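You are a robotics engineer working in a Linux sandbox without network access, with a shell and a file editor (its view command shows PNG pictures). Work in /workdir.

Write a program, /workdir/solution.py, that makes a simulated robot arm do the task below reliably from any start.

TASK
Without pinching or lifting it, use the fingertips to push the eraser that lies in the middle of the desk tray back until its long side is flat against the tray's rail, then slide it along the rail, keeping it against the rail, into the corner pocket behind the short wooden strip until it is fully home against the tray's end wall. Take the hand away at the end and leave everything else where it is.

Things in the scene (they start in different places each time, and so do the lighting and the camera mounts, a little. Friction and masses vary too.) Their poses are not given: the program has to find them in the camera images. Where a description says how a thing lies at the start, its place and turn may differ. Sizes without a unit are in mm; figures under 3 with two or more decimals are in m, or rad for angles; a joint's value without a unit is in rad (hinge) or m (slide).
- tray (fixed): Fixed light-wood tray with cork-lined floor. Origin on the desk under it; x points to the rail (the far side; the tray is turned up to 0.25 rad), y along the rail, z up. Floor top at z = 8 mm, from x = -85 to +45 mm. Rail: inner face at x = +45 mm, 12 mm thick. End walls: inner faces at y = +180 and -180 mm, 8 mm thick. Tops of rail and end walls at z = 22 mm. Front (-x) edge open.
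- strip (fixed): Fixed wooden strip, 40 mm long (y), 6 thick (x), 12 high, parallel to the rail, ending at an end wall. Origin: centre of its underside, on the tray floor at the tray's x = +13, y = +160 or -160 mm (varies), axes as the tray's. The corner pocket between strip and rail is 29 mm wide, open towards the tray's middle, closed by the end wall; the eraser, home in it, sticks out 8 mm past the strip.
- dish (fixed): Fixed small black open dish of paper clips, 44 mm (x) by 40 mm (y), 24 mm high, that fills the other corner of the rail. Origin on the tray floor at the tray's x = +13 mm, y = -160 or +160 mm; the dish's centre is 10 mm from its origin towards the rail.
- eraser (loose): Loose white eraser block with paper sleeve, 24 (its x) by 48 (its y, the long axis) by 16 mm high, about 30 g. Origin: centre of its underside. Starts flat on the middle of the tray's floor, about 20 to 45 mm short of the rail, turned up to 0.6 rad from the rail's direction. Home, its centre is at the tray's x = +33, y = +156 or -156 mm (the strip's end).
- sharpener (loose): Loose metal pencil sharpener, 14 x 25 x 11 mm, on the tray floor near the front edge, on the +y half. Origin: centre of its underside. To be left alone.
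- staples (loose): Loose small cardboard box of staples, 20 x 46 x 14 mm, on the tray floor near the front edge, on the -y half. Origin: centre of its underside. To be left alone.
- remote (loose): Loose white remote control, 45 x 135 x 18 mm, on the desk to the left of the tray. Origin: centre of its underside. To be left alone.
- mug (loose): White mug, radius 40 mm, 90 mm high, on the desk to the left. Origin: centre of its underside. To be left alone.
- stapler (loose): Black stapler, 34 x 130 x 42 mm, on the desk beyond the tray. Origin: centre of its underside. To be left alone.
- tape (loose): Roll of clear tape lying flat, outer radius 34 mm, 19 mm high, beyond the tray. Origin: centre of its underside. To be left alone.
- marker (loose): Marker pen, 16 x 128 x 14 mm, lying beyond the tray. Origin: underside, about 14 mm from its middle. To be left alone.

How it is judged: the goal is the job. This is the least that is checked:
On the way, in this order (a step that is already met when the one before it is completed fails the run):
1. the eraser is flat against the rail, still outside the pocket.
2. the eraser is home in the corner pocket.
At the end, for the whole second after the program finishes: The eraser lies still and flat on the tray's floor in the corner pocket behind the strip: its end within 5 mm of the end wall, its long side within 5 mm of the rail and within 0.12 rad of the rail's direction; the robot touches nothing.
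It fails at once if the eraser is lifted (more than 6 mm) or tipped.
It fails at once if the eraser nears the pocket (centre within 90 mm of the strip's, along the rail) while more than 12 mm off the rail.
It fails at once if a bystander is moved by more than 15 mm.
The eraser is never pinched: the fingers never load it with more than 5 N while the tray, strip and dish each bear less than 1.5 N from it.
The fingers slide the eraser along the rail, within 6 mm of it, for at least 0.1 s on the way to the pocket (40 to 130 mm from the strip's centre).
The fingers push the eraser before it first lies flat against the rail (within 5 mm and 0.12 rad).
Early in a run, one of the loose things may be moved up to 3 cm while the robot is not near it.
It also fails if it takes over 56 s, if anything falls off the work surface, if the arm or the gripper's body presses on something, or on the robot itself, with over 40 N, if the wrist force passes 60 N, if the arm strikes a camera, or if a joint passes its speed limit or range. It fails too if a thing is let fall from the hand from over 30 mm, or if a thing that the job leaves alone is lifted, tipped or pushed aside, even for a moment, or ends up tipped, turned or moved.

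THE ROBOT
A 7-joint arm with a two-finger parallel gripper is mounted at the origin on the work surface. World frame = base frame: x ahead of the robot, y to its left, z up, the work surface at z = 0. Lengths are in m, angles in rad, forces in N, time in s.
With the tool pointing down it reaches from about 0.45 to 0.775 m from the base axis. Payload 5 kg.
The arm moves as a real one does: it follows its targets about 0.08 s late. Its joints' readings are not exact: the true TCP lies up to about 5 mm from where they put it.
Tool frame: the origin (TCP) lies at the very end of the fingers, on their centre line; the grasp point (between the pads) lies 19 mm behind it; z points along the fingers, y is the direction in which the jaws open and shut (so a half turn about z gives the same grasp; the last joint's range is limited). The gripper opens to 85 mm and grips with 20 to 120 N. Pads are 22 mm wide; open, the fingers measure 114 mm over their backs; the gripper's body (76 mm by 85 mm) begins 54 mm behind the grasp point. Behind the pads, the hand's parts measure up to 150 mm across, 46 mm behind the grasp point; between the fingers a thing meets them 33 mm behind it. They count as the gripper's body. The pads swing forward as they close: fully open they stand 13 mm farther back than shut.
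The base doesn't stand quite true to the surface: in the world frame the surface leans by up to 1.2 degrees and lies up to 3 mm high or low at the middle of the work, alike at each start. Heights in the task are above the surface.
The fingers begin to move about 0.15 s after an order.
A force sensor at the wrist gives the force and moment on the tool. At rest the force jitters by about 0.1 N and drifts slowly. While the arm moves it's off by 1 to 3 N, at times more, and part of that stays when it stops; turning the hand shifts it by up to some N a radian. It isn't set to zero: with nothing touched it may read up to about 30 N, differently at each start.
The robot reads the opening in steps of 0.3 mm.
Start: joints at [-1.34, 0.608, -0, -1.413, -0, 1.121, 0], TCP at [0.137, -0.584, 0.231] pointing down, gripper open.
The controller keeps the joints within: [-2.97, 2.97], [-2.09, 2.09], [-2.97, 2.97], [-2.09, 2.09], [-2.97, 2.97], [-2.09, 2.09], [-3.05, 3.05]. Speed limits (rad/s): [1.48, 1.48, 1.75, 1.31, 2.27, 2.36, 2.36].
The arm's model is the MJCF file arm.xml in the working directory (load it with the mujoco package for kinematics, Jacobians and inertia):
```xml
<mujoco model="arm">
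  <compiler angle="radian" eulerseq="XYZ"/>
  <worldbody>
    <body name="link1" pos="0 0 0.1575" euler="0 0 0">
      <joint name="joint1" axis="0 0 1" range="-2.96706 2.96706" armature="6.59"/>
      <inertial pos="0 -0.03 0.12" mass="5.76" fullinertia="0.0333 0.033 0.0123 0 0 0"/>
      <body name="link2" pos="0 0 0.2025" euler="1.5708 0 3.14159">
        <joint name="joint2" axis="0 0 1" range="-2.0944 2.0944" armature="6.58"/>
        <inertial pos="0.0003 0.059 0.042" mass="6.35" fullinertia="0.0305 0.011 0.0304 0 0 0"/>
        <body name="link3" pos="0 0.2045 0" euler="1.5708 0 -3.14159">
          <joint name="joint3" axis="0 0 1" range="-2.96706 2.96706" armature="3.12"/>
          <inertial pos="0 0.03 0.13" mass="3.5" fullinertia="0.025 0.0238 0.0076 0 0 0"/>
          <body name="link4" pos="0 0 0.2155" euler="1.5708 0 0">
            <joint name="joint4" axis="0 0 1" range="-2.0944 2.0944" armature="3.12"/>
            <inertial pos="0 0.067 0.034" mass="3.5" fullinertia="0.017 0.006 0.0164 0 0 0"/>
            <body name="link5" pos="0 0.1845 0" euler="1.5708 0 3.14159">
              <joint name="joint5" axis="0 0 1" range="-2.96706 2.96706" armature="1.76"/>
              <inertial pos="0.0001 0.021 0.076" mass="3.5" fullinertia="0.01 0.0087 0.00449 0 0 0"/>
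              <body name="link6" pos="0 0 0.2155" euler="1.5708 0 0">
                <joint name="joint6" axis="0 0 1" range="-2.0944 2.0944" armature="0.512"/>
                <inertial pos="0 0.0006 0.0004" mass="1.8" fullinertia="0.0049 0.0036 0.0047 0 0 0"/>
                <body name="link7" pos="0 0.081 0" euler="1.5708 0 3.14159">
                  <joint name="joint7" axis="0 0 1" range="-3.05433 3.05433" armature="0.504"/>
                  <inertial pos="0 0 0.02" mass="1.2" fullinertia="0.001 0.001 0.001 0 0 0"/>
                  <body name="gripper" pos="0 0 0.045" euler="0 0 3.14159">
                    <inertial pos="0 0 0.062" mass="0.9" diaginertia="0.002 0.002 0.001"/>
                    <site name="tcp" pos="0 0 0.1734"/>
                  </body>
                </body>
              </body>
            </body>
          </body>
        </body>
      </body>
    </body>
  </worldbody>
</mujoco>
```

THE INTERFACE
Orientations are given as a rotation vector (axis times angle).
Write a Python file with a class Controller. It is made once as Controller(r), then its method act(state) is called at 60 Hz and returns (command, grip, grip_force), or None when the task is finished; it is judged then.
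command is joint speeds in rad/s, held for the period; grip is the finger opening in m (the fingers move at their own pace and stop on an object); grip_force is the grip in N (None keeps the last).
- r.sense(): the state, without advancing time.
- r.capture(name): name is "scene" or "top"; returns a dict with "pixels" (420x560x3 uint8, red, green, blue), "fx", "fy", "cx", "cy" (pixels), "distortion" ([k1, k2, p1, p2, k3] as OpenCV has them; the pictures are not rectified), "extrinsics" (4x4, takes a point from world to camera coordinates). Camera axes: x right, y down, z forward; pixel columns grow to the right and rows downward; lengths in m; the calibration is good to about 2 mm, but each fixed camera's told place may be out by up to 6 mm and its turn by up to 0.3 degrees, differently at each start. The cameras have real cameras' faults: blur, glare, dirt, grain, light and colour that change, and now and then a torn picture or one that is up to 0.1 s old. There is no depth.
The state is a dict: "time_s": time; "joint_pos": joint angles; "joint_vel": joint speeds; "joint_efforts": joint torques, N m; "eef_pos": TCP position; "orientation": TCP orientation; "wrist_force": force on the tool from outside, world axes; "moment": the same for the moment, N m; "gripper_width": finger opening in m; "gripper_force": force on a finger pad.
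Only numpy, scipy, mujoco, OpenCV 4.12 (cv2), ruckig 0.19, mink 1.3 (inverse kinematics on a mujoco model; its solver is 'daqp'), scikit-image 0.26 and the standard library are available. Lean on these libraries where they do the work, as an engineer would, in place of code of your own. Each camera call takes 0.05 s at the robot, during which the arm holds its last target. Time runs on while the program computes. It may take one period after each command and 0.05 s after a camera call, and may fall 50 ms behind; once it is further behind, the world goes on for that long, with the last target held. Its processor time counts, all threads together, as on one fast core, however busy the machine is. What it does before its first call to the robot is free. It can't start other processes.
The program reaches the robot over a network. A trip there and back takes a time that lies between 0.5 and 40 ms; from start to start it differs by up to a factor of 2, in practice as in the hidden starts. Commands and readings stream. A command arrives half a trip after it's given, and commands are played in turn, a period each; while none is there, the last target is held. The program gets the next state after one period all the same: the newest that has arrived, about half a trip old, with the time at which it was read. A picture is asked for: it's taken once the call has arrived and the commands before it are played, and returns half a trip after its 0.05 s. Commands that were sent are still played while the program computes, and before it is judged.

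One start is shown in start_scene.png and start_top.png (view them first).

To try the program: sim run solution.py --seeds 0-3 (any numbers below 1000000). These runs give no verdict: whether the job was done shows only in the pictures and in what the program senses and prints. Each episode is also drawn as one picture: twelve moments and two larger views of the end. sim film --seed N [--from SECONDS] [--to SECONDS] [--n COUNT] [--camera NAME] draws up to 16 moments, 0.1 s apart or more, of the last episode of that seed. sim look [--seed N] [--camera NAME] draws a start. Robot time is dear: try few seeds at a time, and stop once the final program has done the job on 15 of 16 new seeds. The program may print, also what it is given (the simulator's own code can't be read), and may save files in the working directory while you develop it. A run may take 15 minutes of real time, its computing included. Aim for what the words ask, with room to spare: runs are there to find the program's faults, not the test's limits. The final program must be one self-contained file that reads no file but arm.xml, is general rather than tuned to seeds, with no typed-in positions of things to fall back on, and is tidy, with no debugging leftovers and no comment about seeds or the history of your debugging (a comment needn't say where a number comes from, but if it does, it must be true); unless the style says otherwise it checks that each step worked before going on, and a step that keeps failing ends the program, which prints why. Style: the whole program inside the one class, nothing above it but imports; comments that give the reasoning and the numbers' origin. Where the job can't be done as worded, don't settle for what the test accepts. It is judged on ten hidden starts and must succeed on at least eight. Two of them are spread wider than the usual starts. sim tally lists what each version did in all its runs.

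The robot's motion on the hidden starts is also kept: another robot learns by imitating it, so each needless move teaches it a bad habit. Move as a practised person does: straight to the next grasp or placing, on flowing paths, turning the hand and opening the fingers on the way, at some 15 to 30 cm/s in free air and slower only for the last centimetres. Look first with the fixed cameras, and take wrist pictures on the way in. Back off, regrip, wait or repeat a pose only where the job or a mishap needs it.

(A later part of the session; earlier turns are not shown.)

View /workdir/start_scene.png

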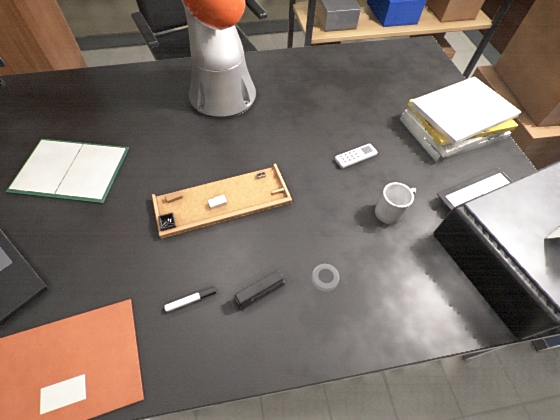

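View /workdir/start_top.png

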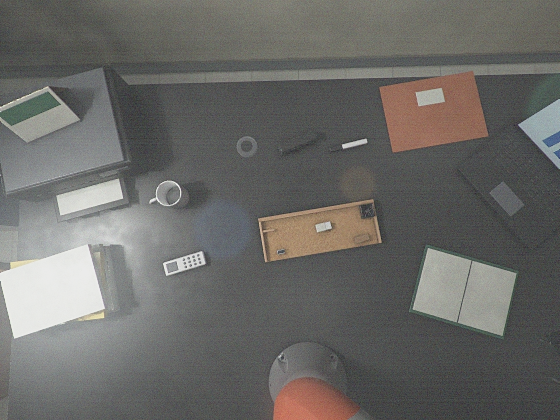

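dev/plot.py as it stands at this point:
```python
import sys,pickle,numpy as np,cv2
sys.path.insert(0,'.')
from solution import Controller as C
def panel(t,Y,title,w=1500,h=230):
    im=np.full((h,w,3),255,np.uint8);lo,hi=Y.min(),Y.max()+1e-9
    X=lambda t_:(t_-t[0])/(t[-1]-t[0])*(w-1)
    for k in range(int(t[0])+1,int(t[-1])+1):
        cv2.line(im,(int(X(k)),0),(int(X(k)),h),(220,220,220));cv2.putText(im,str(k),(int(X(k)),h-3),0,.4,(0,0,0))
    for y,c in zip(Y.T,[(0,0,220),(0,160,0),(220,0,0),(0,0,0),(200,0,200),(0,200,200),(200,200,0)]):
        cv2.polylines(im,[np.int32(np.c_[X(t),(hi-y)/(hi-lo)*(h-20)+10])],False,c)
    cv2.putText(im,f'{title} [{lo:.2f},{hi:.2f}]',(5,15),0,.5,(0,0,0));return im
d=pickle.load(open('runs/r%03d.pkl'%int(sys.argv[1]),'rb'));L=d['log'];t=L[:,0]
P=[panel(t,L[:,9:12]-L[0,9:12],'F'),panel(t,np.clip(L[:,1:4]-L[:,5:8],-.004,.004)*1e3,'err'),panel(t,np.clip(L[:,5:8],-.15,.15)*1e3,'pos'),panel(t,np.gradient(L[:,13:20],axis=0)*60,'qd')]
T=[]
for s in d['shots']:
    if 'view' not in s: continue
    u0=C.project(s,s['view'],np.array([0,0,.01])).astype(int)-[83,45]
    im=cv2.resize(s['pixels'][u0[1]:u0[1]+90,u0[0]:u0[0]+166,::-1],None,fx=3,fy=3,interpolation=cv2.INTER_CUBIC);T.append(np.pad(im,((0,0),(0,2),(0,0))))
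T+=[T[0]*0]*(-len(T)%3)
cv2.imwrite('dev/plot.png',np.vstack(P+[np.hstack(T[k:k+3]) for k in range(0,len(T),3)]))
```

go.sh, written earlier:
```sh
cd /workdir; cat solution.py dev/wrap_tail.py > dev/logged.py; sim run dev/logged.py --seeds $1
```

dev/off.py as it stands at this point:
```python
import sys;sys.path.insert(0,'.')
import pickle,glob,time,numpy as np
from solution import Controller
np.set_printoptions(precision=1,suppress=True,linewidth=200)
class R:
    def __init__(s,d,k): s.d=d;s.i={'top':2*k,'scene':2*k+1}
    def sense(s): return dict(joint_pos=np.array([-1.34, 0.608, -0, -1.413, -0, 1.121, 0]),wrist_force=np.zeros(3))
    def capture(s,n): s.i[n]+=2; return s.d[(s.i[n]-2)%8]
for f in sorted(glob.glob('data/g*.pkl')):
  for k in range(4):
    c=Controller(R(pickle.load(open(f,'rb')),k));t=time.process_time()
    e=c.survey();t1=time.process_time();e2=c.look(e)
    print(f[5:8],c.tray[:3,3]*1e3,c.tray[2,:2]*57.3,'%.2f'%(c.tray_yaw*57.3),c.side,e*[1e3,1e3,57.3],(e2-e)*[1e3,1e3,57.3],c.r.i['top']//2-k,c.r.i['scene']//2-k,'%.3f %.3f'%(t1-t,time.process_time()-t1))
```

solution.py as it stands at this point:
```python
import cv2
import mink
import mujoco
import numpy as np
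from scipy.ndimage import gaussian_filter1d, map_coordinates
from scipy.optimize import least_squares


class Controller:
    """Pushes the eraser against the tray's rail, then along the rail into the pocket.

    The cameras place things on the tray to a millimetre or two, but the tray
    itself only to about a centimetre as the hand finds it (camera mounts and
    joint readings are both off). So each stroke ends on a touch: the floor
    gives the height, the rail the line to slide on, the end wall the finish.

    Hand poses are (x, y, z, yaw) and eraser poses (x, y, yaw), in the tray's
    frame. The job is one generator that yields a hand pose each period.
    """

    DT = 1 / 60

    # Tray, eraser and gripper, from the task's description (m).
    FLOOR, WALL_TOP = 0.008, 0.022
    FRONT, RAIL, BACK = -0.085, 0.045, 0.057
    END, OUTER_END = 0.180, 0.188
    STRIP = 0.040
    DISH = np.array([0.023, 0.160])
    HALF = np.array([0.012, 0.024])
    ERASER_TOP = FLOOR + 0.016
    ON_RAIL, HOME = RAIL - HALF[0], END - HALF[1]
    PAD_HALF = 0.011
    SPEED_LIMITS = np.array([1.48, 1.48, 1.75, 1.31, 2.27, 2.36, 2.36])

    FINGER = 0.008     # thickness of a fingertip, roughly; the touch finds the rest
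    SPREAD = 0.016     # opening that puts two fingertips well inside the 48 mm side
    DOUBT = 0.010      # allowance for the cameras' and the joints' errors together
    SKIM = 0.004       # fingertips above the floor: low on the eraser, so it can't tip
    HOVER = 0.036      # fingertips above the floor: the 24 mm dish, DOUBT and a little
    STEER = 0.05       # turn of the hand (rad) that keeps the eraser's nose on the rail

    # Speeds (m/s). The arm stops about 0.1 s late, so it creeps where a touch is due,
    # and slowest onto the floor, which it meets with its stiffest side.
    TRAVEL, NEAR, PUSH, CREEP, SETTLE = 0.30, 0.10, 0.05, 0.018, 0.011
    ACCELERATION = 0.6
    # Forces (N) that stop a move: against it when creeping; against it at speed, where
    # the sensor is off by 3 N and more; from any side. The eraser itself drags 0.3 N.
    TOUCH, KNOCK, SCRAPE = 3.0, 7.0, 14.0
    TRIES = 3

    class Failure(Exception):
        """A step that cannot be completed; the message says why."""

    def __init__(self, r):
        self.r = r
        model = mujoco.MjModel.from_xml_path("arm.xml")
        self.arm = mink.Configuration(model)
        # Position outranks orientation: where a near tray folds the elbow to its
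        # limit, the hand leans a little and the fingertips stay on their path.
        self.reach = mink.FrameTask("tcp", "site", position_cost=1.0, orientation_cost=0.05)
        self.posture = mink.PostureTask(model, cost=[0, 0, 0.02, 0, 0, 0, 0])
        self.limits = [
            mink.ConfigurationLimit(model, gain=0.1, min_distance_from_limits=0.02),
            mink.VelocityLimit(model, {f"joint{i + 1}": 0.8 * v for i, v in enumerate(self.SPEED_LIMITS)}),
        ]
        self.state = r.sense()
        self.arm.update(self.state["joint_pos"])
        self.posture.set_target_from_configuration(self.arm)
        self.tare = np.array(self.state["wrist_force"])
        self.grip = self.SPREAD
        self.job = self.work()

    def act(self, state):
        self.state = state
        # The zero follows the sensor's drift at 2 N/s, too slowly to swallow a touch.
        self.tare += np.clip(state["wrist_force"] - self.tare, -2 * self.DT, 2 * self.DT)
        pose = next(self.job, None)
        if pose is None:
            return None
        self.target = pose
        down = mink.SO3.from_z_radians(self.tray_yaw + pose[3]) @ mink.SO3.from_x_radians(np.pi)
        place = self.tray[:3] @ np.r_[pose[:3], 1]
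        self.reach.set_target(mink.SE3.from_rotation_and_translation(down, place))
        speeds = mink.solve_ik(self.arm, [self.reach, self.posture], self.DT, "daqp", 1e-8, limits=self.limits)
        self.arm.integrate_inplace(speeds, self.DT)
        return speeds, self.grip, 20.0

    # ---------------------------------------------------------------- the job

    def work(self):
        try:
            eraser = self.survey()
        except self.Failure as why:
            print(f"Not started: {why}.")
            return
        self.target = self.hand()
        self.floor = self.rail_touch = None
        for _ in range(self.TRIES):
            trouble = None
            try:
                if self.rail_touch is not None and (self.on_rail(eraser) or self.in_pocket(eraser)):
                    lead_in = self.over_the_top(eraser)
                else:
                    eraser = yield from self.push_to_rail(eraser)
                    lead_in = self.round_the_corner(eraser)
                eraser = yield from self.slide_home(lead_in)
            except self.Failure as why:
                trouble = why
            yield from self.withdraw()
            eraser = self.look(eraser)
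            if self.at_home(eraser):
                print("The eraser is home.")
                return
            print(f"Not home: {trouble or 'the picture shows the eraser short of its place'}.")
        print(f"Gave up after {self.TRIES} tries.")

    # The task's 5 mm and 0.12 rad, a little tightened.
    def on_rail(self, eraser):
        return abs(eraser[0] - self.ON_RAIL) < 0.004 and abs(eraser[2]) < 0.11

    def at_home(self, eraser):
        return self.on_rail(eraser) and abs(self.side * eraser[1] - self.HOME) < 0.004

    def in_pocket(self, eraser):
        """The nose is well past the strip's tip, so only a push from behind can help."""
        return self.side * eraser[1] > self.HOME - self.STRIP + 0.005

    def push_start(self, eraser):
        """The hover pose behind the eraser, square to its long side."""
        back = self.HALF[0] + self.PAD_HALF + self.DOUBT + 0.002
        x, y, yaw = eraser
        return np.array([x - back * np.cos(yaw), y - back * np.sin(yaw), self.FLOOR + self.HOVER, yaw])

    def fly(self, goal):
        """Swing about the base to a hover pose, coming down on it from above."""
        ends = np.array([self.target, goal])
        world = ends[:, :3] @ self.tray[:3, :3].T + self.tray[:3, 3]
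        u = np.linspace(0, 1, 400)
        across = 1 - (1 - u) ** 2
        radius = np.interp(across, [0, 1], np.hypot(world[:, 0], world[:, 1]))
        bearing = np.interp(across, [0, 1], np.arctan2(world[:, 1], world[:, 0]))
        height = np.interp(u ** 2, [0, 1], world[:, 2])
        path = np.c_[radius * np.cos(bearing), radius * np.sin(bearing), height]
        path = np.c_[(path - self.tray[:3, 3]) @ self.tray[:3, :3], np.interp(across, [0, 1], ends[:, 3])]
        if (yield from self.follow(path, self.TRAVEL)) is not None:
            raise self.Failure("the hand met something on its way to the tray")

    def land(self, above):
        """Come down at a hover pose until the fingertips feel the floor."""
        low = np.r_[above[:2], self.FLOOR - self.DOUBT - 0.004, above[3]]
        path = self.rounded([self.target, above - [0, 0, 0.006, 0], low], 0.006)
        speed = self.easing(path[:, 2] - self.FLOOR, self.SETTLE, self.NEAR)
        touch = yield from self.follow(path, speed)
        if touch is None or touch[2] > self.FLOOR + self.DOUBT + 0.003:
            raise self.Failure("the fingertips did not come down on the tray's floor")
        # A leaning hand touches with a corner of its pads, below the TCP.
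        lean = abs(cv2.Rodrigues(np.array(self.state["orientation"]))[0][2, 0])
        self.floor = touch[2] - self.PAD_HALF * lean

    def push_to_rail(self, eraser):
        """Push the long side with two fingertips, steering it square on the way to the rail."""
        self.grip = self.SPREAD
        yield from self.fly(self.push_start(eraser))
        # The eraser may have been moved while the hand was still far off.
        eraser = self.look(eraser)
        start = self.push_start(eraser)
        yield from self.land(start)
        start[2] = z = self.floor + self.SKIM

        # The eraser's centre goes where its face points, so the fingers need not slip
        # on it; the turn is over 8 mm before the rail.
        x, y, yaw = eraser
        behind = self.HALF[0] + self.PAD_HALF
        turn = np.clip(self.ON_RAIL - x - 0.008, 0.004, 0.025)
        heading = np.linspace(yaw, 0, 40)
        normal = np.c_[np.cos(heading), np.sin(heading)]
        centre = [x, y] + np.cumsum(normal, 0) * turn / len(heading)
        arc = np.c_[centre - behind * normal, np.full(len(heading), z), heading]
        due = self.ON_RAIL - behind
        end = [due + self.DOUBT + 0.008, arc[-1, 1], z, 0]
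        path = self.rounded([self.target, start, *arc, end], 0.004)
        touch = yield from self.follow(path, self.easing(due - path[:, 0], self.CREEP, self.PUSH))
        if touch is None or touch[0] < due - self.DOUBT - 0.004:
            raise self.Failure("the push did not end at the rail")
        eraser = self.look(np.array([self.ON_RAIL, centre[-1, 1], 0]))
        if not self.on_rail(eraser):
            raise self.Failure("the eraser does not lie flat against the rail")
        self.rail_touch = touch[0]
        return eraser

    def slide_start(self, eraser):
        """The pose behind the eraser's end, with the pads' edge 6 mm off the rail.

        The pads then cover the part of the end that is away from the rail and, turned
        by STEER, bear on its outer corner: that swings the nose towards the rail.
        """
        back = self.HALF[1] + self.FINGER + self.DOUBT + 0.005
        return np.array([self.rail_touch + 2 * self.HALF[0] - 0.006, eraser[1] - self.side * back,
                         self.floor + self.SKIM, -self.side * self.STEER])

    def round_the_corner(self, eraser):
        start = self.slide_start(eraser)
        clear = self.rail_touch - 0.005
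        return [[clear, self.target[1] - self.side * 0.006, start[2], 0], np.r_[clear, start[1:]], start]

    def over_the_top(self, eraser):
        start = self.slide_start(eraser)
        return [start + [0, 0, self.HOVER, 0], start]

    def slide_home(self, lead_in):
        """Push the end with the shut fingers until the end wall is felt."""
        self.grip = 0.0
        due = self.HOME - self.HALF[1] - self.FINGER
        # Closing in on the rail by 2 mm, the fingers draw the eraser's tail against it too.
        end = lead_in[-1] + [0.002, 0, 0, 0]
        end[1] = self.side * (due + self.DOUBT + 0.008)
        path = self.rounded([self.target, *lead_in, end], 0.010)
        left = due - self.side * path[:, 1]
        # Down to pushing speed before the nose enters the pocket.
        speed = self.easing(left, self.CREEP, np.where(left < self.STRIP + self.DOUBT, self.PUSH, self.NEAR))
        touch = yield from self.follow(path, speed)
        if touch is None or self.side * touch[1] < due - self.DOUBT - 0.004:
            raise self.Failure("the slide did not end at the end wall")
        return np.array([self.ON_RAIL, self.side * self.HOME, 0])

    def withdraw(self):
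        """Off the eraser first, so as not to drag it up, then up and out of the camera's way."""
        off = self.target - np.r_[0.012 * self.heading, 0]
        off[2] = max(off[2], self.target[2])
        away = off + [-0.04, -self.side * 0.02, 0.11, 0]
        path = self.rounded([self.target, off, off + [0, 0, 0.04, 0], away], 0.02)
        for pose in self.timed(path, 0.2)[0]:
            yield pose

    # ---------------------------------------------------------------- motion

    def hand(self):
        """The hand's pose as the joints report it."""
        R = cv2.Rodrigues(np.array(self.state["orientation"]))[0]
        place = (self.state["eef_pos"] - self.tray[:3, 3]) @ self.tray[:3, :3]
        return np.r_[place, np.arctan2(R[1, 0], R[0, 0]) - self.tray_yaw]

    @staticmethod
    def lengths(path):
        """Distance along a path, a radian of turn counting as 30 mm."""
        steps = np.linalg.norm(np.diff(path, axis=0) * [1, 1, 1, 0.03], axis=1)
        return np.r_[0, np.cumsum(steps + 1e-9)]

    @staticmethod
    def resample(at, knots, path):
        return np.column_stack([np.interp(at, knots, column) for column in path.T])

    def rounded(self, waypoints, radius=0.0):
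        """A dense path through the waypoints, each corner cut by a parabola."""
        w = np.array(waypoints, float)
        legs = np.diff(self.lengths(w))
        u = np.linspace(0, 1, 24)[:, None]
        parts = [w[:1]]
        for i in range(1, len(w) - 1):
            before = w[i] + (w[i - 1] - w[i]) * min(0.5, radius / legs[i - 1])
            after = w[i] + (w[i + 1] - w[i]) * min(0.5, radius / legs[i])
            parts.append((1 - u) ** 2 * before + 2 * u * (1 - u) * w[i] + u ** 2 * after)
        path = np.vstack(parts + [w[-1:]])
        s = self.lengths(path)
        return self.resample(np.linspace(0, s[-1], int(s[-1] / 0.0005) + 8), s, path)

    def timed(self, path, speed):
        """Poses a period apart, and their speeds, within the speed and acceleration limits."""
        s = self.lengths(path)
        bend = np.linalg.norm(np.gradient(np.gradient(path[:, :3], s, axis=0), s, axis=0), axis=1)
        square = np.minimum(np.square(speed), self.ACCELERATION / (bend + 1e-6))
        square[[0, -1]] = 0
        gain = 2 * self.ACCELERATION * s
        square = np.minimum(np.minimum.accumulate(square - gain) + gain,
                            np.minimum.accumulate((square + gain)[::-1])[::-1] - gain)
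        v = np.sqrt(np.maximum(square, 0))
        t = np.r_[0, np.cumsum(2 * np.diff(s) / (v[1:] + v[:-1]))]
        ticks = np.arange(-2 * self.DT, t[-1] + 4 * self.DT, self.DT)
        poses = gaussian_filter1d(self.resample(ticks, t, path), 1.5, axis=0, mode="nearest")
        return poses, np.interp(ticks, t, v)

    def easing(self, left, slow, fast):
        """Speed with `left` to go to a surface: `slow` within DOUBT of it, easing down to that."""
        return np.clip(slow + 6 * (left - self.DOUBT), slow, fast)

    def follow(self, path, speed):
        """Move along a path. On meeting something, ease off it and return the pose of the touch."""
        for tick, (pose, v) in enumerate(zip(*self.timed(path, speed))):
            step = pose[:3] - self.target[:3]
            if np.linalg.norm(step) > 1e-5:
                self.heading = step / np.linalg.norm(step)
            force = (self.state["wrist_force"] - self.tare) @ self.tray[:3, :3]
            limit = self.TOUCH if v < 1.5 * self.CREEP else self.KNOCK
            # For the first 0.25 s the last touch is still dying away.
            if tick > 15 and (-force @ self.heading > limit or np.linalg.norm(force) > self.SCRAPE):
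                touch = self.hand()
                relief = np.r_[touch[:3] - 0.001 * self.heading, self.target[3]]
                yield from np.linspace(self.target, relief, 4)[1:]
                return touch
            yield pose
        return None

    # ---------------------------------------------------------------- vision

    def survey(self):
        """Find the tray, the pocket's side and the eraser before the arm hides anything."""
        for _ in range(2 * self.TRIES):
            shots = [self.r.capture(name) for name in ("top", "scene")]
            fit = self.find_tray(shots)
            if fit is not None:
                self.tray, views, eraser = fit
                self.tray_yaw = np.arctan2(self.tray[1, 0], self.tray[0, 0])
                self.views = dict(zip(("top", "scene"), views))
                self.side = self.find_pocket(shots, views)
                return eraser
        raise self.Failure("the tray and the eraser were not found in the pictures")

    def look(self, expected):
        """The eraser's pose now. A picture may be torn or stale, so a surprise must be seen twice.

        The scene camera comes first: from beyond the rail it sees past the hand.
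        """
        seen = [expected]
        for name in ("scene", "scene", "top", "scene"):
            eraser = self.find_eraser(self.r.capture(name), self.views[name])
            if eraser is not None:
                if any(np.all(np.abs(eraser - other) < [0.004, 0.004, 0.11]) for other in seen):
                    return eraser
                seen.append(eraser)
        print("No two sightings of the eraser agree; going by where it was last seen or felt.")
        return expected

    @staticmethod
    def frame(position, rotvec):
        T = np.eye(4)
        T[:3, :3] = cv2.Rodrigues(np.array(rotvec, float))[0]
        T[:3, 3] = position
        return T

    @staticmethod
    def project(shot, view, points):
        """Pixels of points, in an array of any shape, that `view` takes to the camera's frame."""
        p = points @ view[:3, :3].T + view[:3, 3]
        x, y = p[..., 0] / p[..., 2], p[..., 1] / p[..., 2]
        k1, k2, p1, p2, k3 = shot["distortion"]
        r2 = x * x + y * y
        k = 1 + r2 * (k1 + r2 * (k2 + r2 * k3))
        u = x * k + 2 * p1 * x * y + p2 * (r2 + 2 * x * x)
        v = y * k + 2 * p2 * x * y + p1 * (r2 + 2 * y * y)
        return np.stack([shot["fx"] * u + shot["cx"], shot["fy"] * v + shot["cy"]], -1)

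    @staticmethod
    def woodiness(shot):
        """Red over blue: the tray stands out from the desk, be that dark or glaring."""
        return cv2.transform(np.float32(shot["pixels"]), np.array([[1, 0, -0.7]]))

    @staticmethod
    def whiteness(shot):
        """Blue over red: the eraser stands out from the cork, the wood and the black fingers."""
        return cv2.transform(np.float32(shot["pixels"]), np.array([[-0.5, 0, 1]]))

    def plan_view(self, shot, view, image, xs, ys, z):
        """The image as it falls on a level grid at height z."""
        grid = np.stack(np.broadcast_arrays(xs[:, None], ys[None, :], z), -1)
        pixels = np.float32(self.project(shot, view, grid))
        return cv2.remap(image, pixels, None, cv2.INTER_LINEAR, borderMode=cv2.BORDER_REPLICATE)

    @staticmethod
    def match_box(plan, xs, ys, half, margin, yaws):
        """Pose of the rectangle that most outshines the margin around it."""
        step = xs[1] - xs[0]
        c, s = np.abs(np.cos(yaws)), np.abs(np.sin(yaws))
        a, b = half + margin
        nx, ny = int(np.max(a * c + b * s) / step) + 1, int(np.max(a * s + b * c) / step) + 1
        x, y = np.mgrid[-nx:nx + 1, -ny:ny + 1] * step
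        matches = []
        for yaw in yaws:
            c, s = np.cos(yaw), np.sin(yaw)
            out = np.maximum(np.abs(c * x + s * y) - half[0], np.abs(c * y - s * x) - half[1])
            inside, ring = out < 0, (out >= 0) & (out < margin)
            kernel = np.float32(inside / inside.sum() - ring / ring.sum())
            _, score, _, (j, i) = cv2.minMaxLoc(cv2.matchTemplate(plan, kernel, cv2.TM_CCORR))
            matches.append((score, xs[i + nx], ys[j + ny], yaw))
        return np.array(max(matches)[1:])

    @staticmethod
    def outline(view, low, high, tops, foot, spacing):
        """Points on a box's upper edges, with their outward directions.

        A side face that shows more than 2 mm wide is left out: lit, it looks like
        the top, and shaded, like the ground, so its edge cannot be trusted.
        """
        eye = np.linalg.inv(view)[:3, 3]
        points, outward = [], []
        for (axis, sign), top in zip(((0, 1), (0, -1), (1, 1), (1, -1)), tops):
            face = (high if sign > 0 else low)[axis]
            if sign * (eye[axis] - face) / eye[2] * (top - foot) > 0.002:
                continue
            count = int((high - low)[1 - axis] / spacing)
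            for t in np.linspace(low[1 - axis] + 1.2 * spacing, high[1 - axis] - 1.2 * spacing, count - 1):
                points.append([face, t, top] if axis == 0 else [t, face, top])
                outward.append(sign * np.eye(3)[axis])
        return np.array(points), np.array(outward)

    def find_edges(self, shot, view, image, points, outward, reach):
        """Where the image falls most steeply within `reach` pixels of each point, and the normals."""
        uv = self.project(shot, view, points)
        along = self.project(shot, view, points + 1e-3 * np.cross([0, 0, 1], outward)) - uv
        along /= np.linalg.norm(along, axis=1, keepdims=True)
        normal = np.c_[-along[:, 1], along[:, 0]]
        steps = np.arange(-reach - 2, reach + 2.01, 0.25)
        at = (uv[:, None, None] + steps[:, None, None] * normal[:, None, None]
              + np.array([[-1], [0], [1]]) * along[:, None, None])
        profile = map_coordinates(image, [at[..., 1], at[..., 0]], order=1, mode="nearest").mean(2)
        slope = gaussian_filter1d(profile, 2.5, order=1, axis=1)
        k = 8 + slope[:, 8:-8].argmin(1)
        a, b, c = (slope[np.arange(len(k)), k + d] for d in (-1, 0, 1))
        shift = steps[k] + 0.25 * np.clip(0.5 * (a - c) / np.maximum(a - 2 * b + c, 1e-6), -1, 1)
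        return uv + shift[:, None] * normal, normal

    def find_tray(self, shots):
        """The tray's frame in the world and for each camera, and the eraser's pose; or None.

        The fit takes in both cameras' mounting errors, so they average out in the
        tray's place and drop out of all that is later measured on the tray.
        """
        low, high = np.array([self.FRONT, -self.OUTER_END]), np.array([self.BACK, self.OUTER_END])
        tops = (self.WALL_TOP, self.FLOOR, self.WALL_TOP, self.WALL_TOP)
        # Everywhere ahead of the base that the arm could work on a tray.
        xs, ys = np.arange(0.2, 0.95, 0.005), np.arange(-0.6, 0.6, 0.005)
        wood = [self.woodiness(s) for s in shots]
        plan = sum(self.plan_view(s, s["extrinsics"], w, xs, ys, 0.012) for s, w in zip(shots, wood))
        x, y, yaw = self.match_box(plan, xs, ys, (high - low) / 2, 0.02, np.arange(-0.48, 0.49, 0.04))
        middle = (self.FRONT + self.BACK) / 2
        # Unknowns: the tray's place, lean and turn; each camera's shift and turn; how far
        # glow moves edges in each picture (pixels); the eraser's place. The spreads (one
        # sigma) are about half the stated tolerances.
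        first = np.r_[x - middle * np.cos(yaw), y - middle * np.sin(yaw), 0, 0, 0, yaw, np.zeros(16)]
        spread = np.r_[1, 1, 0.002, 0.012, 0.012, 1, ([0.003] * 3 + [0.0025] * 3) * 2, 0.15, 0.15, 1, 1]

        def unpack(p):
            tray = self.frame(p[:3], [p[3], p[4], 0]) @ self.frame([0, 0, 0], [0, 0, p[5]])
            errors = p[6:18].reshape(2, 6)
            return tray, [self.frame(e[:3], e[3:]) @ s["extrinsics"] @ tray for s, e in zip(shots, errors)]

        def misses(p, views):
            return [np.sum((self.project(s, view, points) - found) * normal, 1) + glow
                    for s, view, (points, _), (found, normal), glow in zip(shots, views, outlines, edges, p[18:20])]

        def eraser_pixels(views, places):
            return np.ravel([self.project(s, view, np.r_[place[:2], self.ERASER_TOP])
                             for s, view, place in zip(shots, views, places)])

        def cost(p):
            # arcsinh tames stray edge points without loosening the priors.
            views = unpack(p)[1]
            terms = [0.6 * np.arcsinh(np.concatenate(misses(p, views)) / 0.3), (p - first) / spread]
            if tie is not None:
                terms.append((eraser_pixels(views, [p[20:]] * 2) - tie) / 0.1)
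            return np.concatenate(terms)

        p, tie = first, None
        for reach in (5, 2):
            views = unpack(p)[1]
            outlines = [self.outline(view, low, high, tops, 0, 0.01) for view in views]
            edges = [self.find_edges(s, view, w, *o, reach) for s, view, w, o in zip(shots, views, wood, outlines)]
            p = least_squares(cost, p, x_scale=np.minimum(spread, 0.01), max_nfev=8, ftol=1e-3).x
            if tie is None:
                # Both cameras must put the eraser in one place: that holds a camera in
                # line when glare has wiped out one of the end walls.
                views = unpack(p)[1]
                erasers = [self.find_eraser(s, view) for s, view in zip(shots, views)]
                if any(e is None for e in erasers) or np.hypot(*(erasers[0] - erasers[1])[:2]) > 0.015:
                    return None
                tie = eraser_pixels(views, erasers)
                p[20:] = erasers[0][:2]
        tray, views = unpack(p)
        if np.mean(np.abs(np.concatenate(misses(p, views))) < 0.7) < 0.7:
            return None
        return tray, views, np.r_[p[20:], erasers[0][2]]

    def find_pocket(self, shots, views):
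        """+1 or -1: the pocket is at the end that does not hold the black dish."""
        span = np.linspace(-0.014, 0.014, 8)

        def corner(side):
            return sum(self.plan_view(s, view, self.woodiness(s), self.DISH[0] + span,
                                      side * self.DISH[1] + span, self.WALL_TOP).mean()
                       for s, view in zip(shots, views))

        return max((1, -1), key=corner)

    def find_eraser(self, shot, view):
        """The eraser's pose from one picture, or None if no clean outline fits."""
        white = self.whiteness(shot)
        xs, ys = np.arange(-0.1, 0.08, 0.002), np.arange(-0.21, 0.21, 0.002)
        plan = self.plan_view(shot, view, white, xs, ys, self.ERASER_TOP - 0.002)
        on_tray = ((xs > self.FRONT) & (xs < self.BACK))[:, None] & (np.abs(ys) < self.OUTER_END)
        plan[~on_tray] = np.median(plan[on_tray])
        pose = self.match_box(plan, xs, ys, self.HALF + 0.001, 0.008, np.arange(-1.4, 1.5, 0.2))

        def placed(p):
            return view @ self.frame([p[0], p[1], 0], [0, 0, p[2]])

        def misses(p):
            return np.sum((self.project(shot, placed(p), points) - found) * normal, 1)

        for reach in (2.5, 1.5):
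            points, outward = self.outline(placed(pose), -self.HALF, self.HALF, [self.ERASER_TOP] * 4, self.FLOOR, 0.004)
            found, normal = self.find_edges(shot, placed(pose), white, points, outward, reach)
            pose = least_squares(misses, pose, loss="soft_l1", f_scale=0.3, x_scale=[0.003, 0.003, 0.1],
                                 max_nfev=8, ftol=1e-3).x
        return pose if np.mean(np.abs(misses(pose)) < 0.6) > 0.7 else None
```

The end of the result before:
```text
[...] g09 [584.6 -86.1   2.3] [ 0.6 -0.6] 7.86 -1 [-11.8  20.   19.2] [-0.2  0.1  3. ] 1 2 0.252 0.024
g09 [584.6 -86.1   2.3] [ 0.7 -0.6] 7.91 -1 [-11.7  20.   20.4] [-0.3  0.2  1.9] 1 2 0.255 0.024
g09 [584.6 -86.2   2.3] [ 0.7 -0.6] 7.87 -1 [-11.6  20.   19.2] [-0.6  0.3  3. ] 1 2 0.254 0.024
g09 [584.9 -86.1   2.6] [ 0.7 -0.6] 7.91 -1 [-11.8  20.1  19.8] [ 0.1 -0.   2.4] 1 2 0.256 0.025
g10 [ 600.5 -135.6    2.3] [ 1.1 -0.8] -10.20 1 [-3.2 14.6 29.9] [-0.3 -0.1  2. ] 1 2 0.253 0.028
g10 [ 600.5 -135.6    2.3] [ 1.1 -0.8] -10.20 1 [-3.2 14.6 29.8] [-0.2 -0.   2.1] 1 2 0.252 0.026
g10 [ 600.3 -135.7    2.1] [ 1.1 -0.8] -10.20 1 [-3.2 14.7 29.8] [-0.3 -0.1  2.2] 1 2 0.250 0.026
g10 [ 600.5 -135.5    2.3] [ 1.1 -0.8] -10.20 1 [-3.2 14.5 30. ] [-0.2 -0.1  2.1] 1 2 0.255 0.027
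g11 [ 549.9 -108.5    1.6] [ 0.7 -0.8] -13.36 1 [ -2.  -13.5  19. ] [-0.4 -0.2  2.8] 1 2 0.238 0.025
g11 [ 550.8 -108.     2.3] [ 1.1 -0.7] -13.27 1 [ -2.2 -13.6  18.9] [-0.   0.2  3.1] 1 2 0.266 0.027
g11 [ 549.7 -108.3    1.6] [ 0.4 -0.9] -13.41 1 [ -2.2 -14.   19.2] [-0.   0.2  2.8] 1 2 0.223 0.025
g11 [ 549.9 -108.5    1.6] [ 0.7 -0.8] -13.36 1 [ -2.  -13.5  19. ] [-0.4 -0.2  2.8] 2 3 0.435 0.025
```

```bash
cd /workdir; cat > dev/yaw.py <<'E'
import sys;sys.path.insert(0,'.')
exec(open('dev/off.py').read().split('for f in')[0])
import cv2
cs=[]
for f in sorted(glob.glob('data/g*.pkl')):
    d=pickle.load(open(f,'rb'));c=Controller(R(d,0));c.survey();cs.append((c,d))
fe=Controller.find_edges
for w in ([-.5,0,1],[-.25,0,1],[0,0,1],[0,.5,.5],[.3,.6,.1]):
    Controller.find_edges=lambda s,shot,view,im,*a: fe(s,shot,view,np.float32(shot['pixels']@np.array(w)),*a)
    D=[]
    for c,d in cs:
        a=c.find_eraser(d[0],c.views['top']);b=c.find_eraser(d[1],c.views['scene'])
        D.append((b-a)*[1e3,1e3,57.3] if a is not None and b is not None else [np.nan]*3)
    print(w);print(np.array(D).T)
T=[]
for c,d in cs:
    u=c.project(d[1],c.views['scene'],np.r_[c.find_eraser(d[0],c.views['top'])[:2] if 0 else [-.005,.005],.02]).astype(int)-[25,14]
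    T.append(cv2.resize(d[1]['pixels'][u[1]:u[1]+28,u[0]:u[0]+50,::-1],None,fx=9,fy=9,interpolation=cv2.INTER_NEAREST))
cv2.imwrite('dev/e.png',np.vstack([np.hstack(T[k:k+3]) for k in range(0,12,3)]))
E
python3 dev/yaw.py
```

View /workdir/dev/e.png

```text
[-0.5, 0, 1]
[[-0.6 -0.  -0.6 -0.5 -0.3 -0.7 -0.4 -0.8 -0.2 -0.5 -0.4 -0.3]
 [-0.3  0.1 -0.1  0.1  0.2  0.   0.6 -0.1  0.3  0.3 -0.2  0. ]
 [ 2.4  1.9  1.2  2.1  1.7  2.5  0.9  4.9  2.3  3.   2.1  3.1]]
[-0.25, 0, 1]
[[-0.6  0.  -0.5 -0.5 -0.3 -0.7 -0.4 -0.8 -0.2 -0.5 -0.4 -0.2]
 [-0.3  0.1 -0.1  0.1  0.2  0.   0.5 -0.1  0.3  0.3 -0.2 -0. ]
 [ 2.5  1.9  0.9  2.2  1.7  2.5  1.   5.   2.4  3.   2.2  3.2]]
[0, 0, 1]
[[-0.6  0.  -0.5 -0.5 -0.3 -0.7 -0.4 -0.7 -0.2 -0.5 -0.4 -0.1]
 [-0.3  0.1 -0.1  0.1  0.2  0.   0.4 -0.2  0.4  0.3 -0.3 -0. ]
 [ 2.5  1.9  0.7  2.2  1.7  2.5  1.   5.   2.4  3.   2.3  3.2]]
[0, 0.5, 0.5]
[[-0.7  0.  -0.5 -0.5 -0.3 -0.7 -0.4 -0.6 -0.2 -0.5 -0.3 -0.1]
 [-0.3  0.1 -0.1  0.1  0.2  0.   0.4 -0.2  0.4  0.2 -0.4  0. ]
 [ 2.6  1.9  0.5  2.2  1.7  2.4  1.1  5.   2.4  3.   2.3  3.3]]
[0.3, 0.6, 0.1]
[[-0.7 -0.  -0.4 -0.5 -0.4 -0.8 -0.4 -0.5 -0.2 -0.4 -0.3 -0. ]
 [-0.4  0.2 -0.2  0.1  0.2  0.   0.3 -0.2  0.4  0.2 -0.5  0. ]
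 [ 2.7  1.7  0.2  2.2  1.6  2.3  1.3  5.1  2.4  3.1  2.3  3.3]]
```

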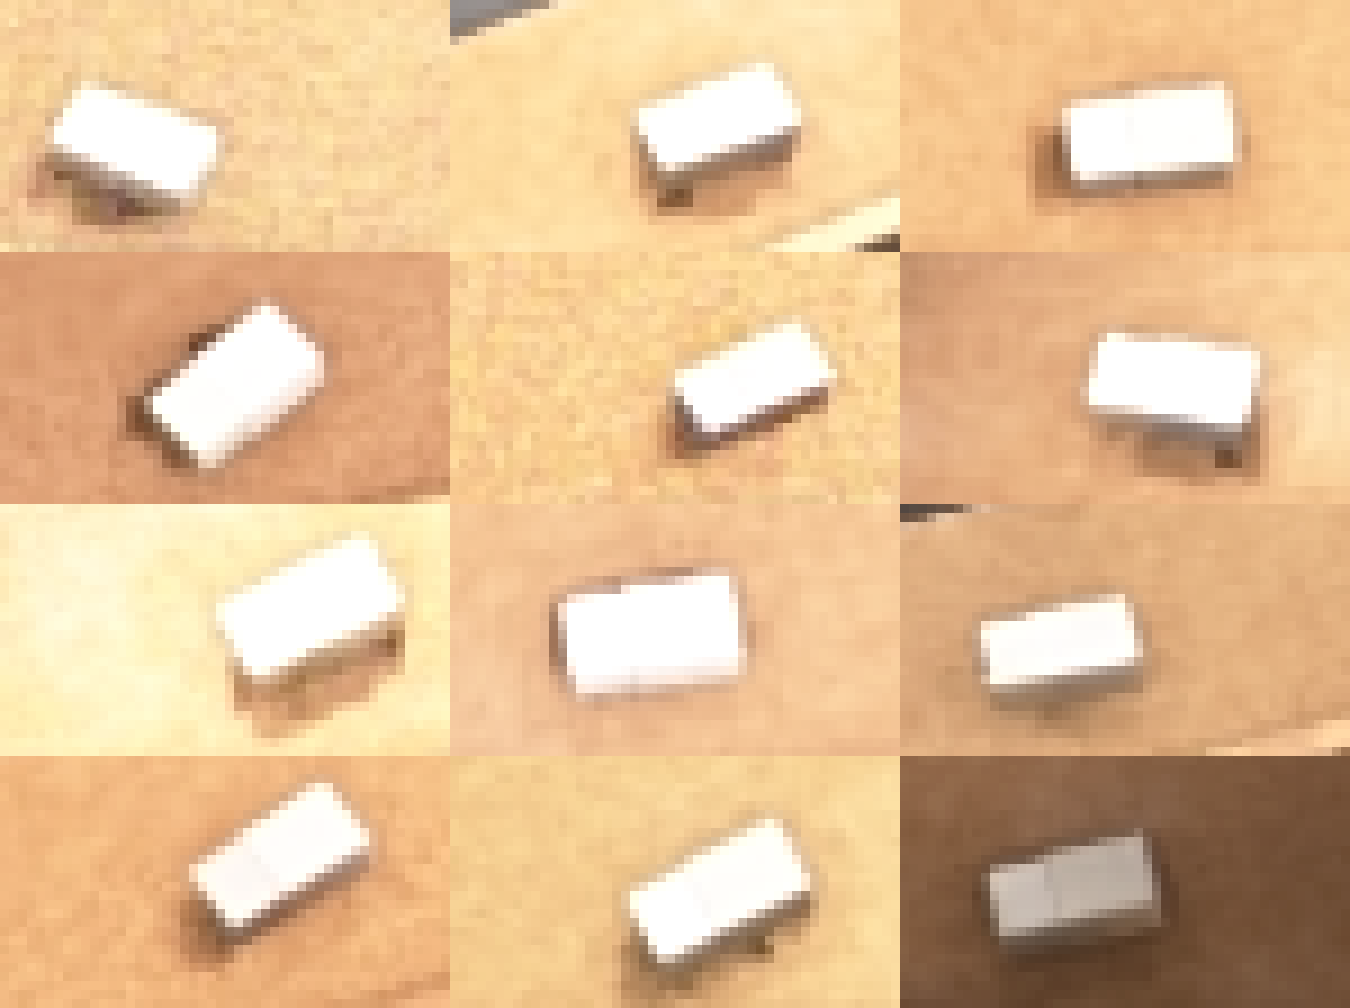

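```bash
cd /workdir; python3 - <<'E'
s=open('solution.py').read()
s=s.replace('''    # The task's 5 mm and 0.12 rad, a little tightened.
    def on_rail(self, eraser):
        return abs(eraser[0] - self.ON_RAIL) < 0.004 and abs(eraser[2]) < 0.11

    def at_home(self, eraser):
        return self.on_rail(eraser) and abs(self.side * eraser[1] - self.HOME) < 0.004
''','''    def on_rail(self, eraser):
        return abs(eraser[0] - self.ON_RAIL) < self.ALIKE[0] and abs(eraser[2]) < self.ALIKE[2]

    def at_home(self, eraser):
        return self.on_rail(eraser) and abs(self.side * eraser[1] - self.HOME) < self.ALIKE[1]
''')
s=s.replace("[0.004, 0.004, 0.11])","self.ALIKE)")
s=s.replace("    TRIES = 3\n","""    # Eraser poses this close count as the same: inside the task's 5 mm, but looser in
    # turn, which a 16 pixel edge with the sleeve's step in it gives only to 0.09 rad.
    ALIKE = np.array([0.004, 0.004, 0.15])
    TRIES = 3
""")
open('solution.py','w').write(s)
E
bash dev/go.sh 0-1; bash dev/go.sh 7;  bash dev/go.sh 11; ls runs; python3 dev/plot.py 1
```

View /workdir/dev/plot.png

```text
seed 0: ran (13.26 s)
  peaks (forces smoothed over 0.04 s; joint_speed as a share of its limit): {'wrist_N': 31.81, 'joint_speed': 0.41}
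  printed:
    0.00 eraser [  1.  -27.7 -22. ]
    0.00 eraser [ -3.4 -28.9 -19.5]
    3.46 eraser [  1.9 -28.  -17.8]
    5.10 touch [-31.3 -17.2   8.8 -17.8]
    6.85 touch [ 11.8 -31.5  12.8   0. ]
    6.85 eraser [ 35.  -30.3   4.6]
    10.62 touch [ 31.5 120.   12.8  -2.9]
    11.84 eraser [ -59.8 -139.9    3.1]
    11.84 eraser [ 33.7 154.3   0. ]
    The eraser is home.
    tray [446.2  45.    2.7] -0.24 side 1
seed 1: ran (13.91 s)
  peaks (forces smoothed over 0.04 s; joint_speed as a share of its limit): {'wrist_N': 29.01, 'joint_speed': 0.41}
  printed:
    0.00 eraser [-7.2 17.5 -2.2]
    0.00 eraser [-7.6 24.1 -0.3]
    3.98 eraser [-6.5 17.4  1.5]
    5.45 touch [-41.5  16.5  10.7   1.5]
    7.45 touch [14.6 17.8 14.7  0. ]
    7.45 eraser None
    7.45 eraser [34.1 17.   2.2]
    11.33 touch [  34.4 -123.3   14.7    2.9]
    12.55 eraser [  33.5 -156.     3.6]
    The eraser is home.
    tray [448.3 154.4  -1.2] 0.23 side -1
seed 0 drawn, picture: /workdir/pics/film_15_0.png
seed 1 drawn, picture: /workdir/pics/film_15_1.png
2 run
seed 7: ran (13.13 s)
  peaks (forces smoothed over 0.04 s; joint_speed as a share of its limit): {'wrist_N': 12.29, 'joint_speed': 0.34}
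  printed:
    0.00 eraser [-7.  -3.2  1. ]
    0.00 eraser [-9.9 -3.3  5.8]
    3.71 eraser [-7.2 -3.3  5.6]
    4.96 touch [-42.   -6.8  13.    5.6]
    6.99 touch [15.1 -2.1 17.   0. ]
    6.99 eraser [34.1 -2.3  1.8]
    10.57 touch [ 34.8 121.3  17.   -2.9]
    11.78 eraser [ 34.6 155.2   1.6]
    The eraser is home.
    tray [630.9  31.1   1.9] -0.14 side 1
seed 7 drawn, picture: /workdir/pics/film_16_7.png
1 run
seed 11: ran (12.85 s, 0.05 s of it while the program computed)
  peaks (forces smoothed over 0.04 s; joint_speed as a share of its limit): {'wrist_N': 15.59, 'joint_speed': 0.36}
  printed:
    0.00 eraser [ -2.  -13.5  19. ]
    0.00 eraser [ -3.4 -13.5  21.8]
    3.11 eraser [ -2.3 -13.7  22.7]
    4.24 touch [-34.5 -27.2  14.3  22.7]
    6.41 touch [17.5 -8.8 18.3  0. ]
    6.41 eraser [ 32.9 -11.1   2.1]
    10.23 touch [ 37.3 123.9  18.2  -2.9]
    11.45 eraser None
    11.45 eraser [ 33.5 155.5   2.2]
    The eraser is home.
    tray [ 549.9 -108.5    1.6] -0.23 side 1
seed 11 drawn, picture: /workdir/pics/film_17_11.png
1 run
r000.pkl
r001.pkl
r002.pkl
r003.pkl
r004.pkl
```

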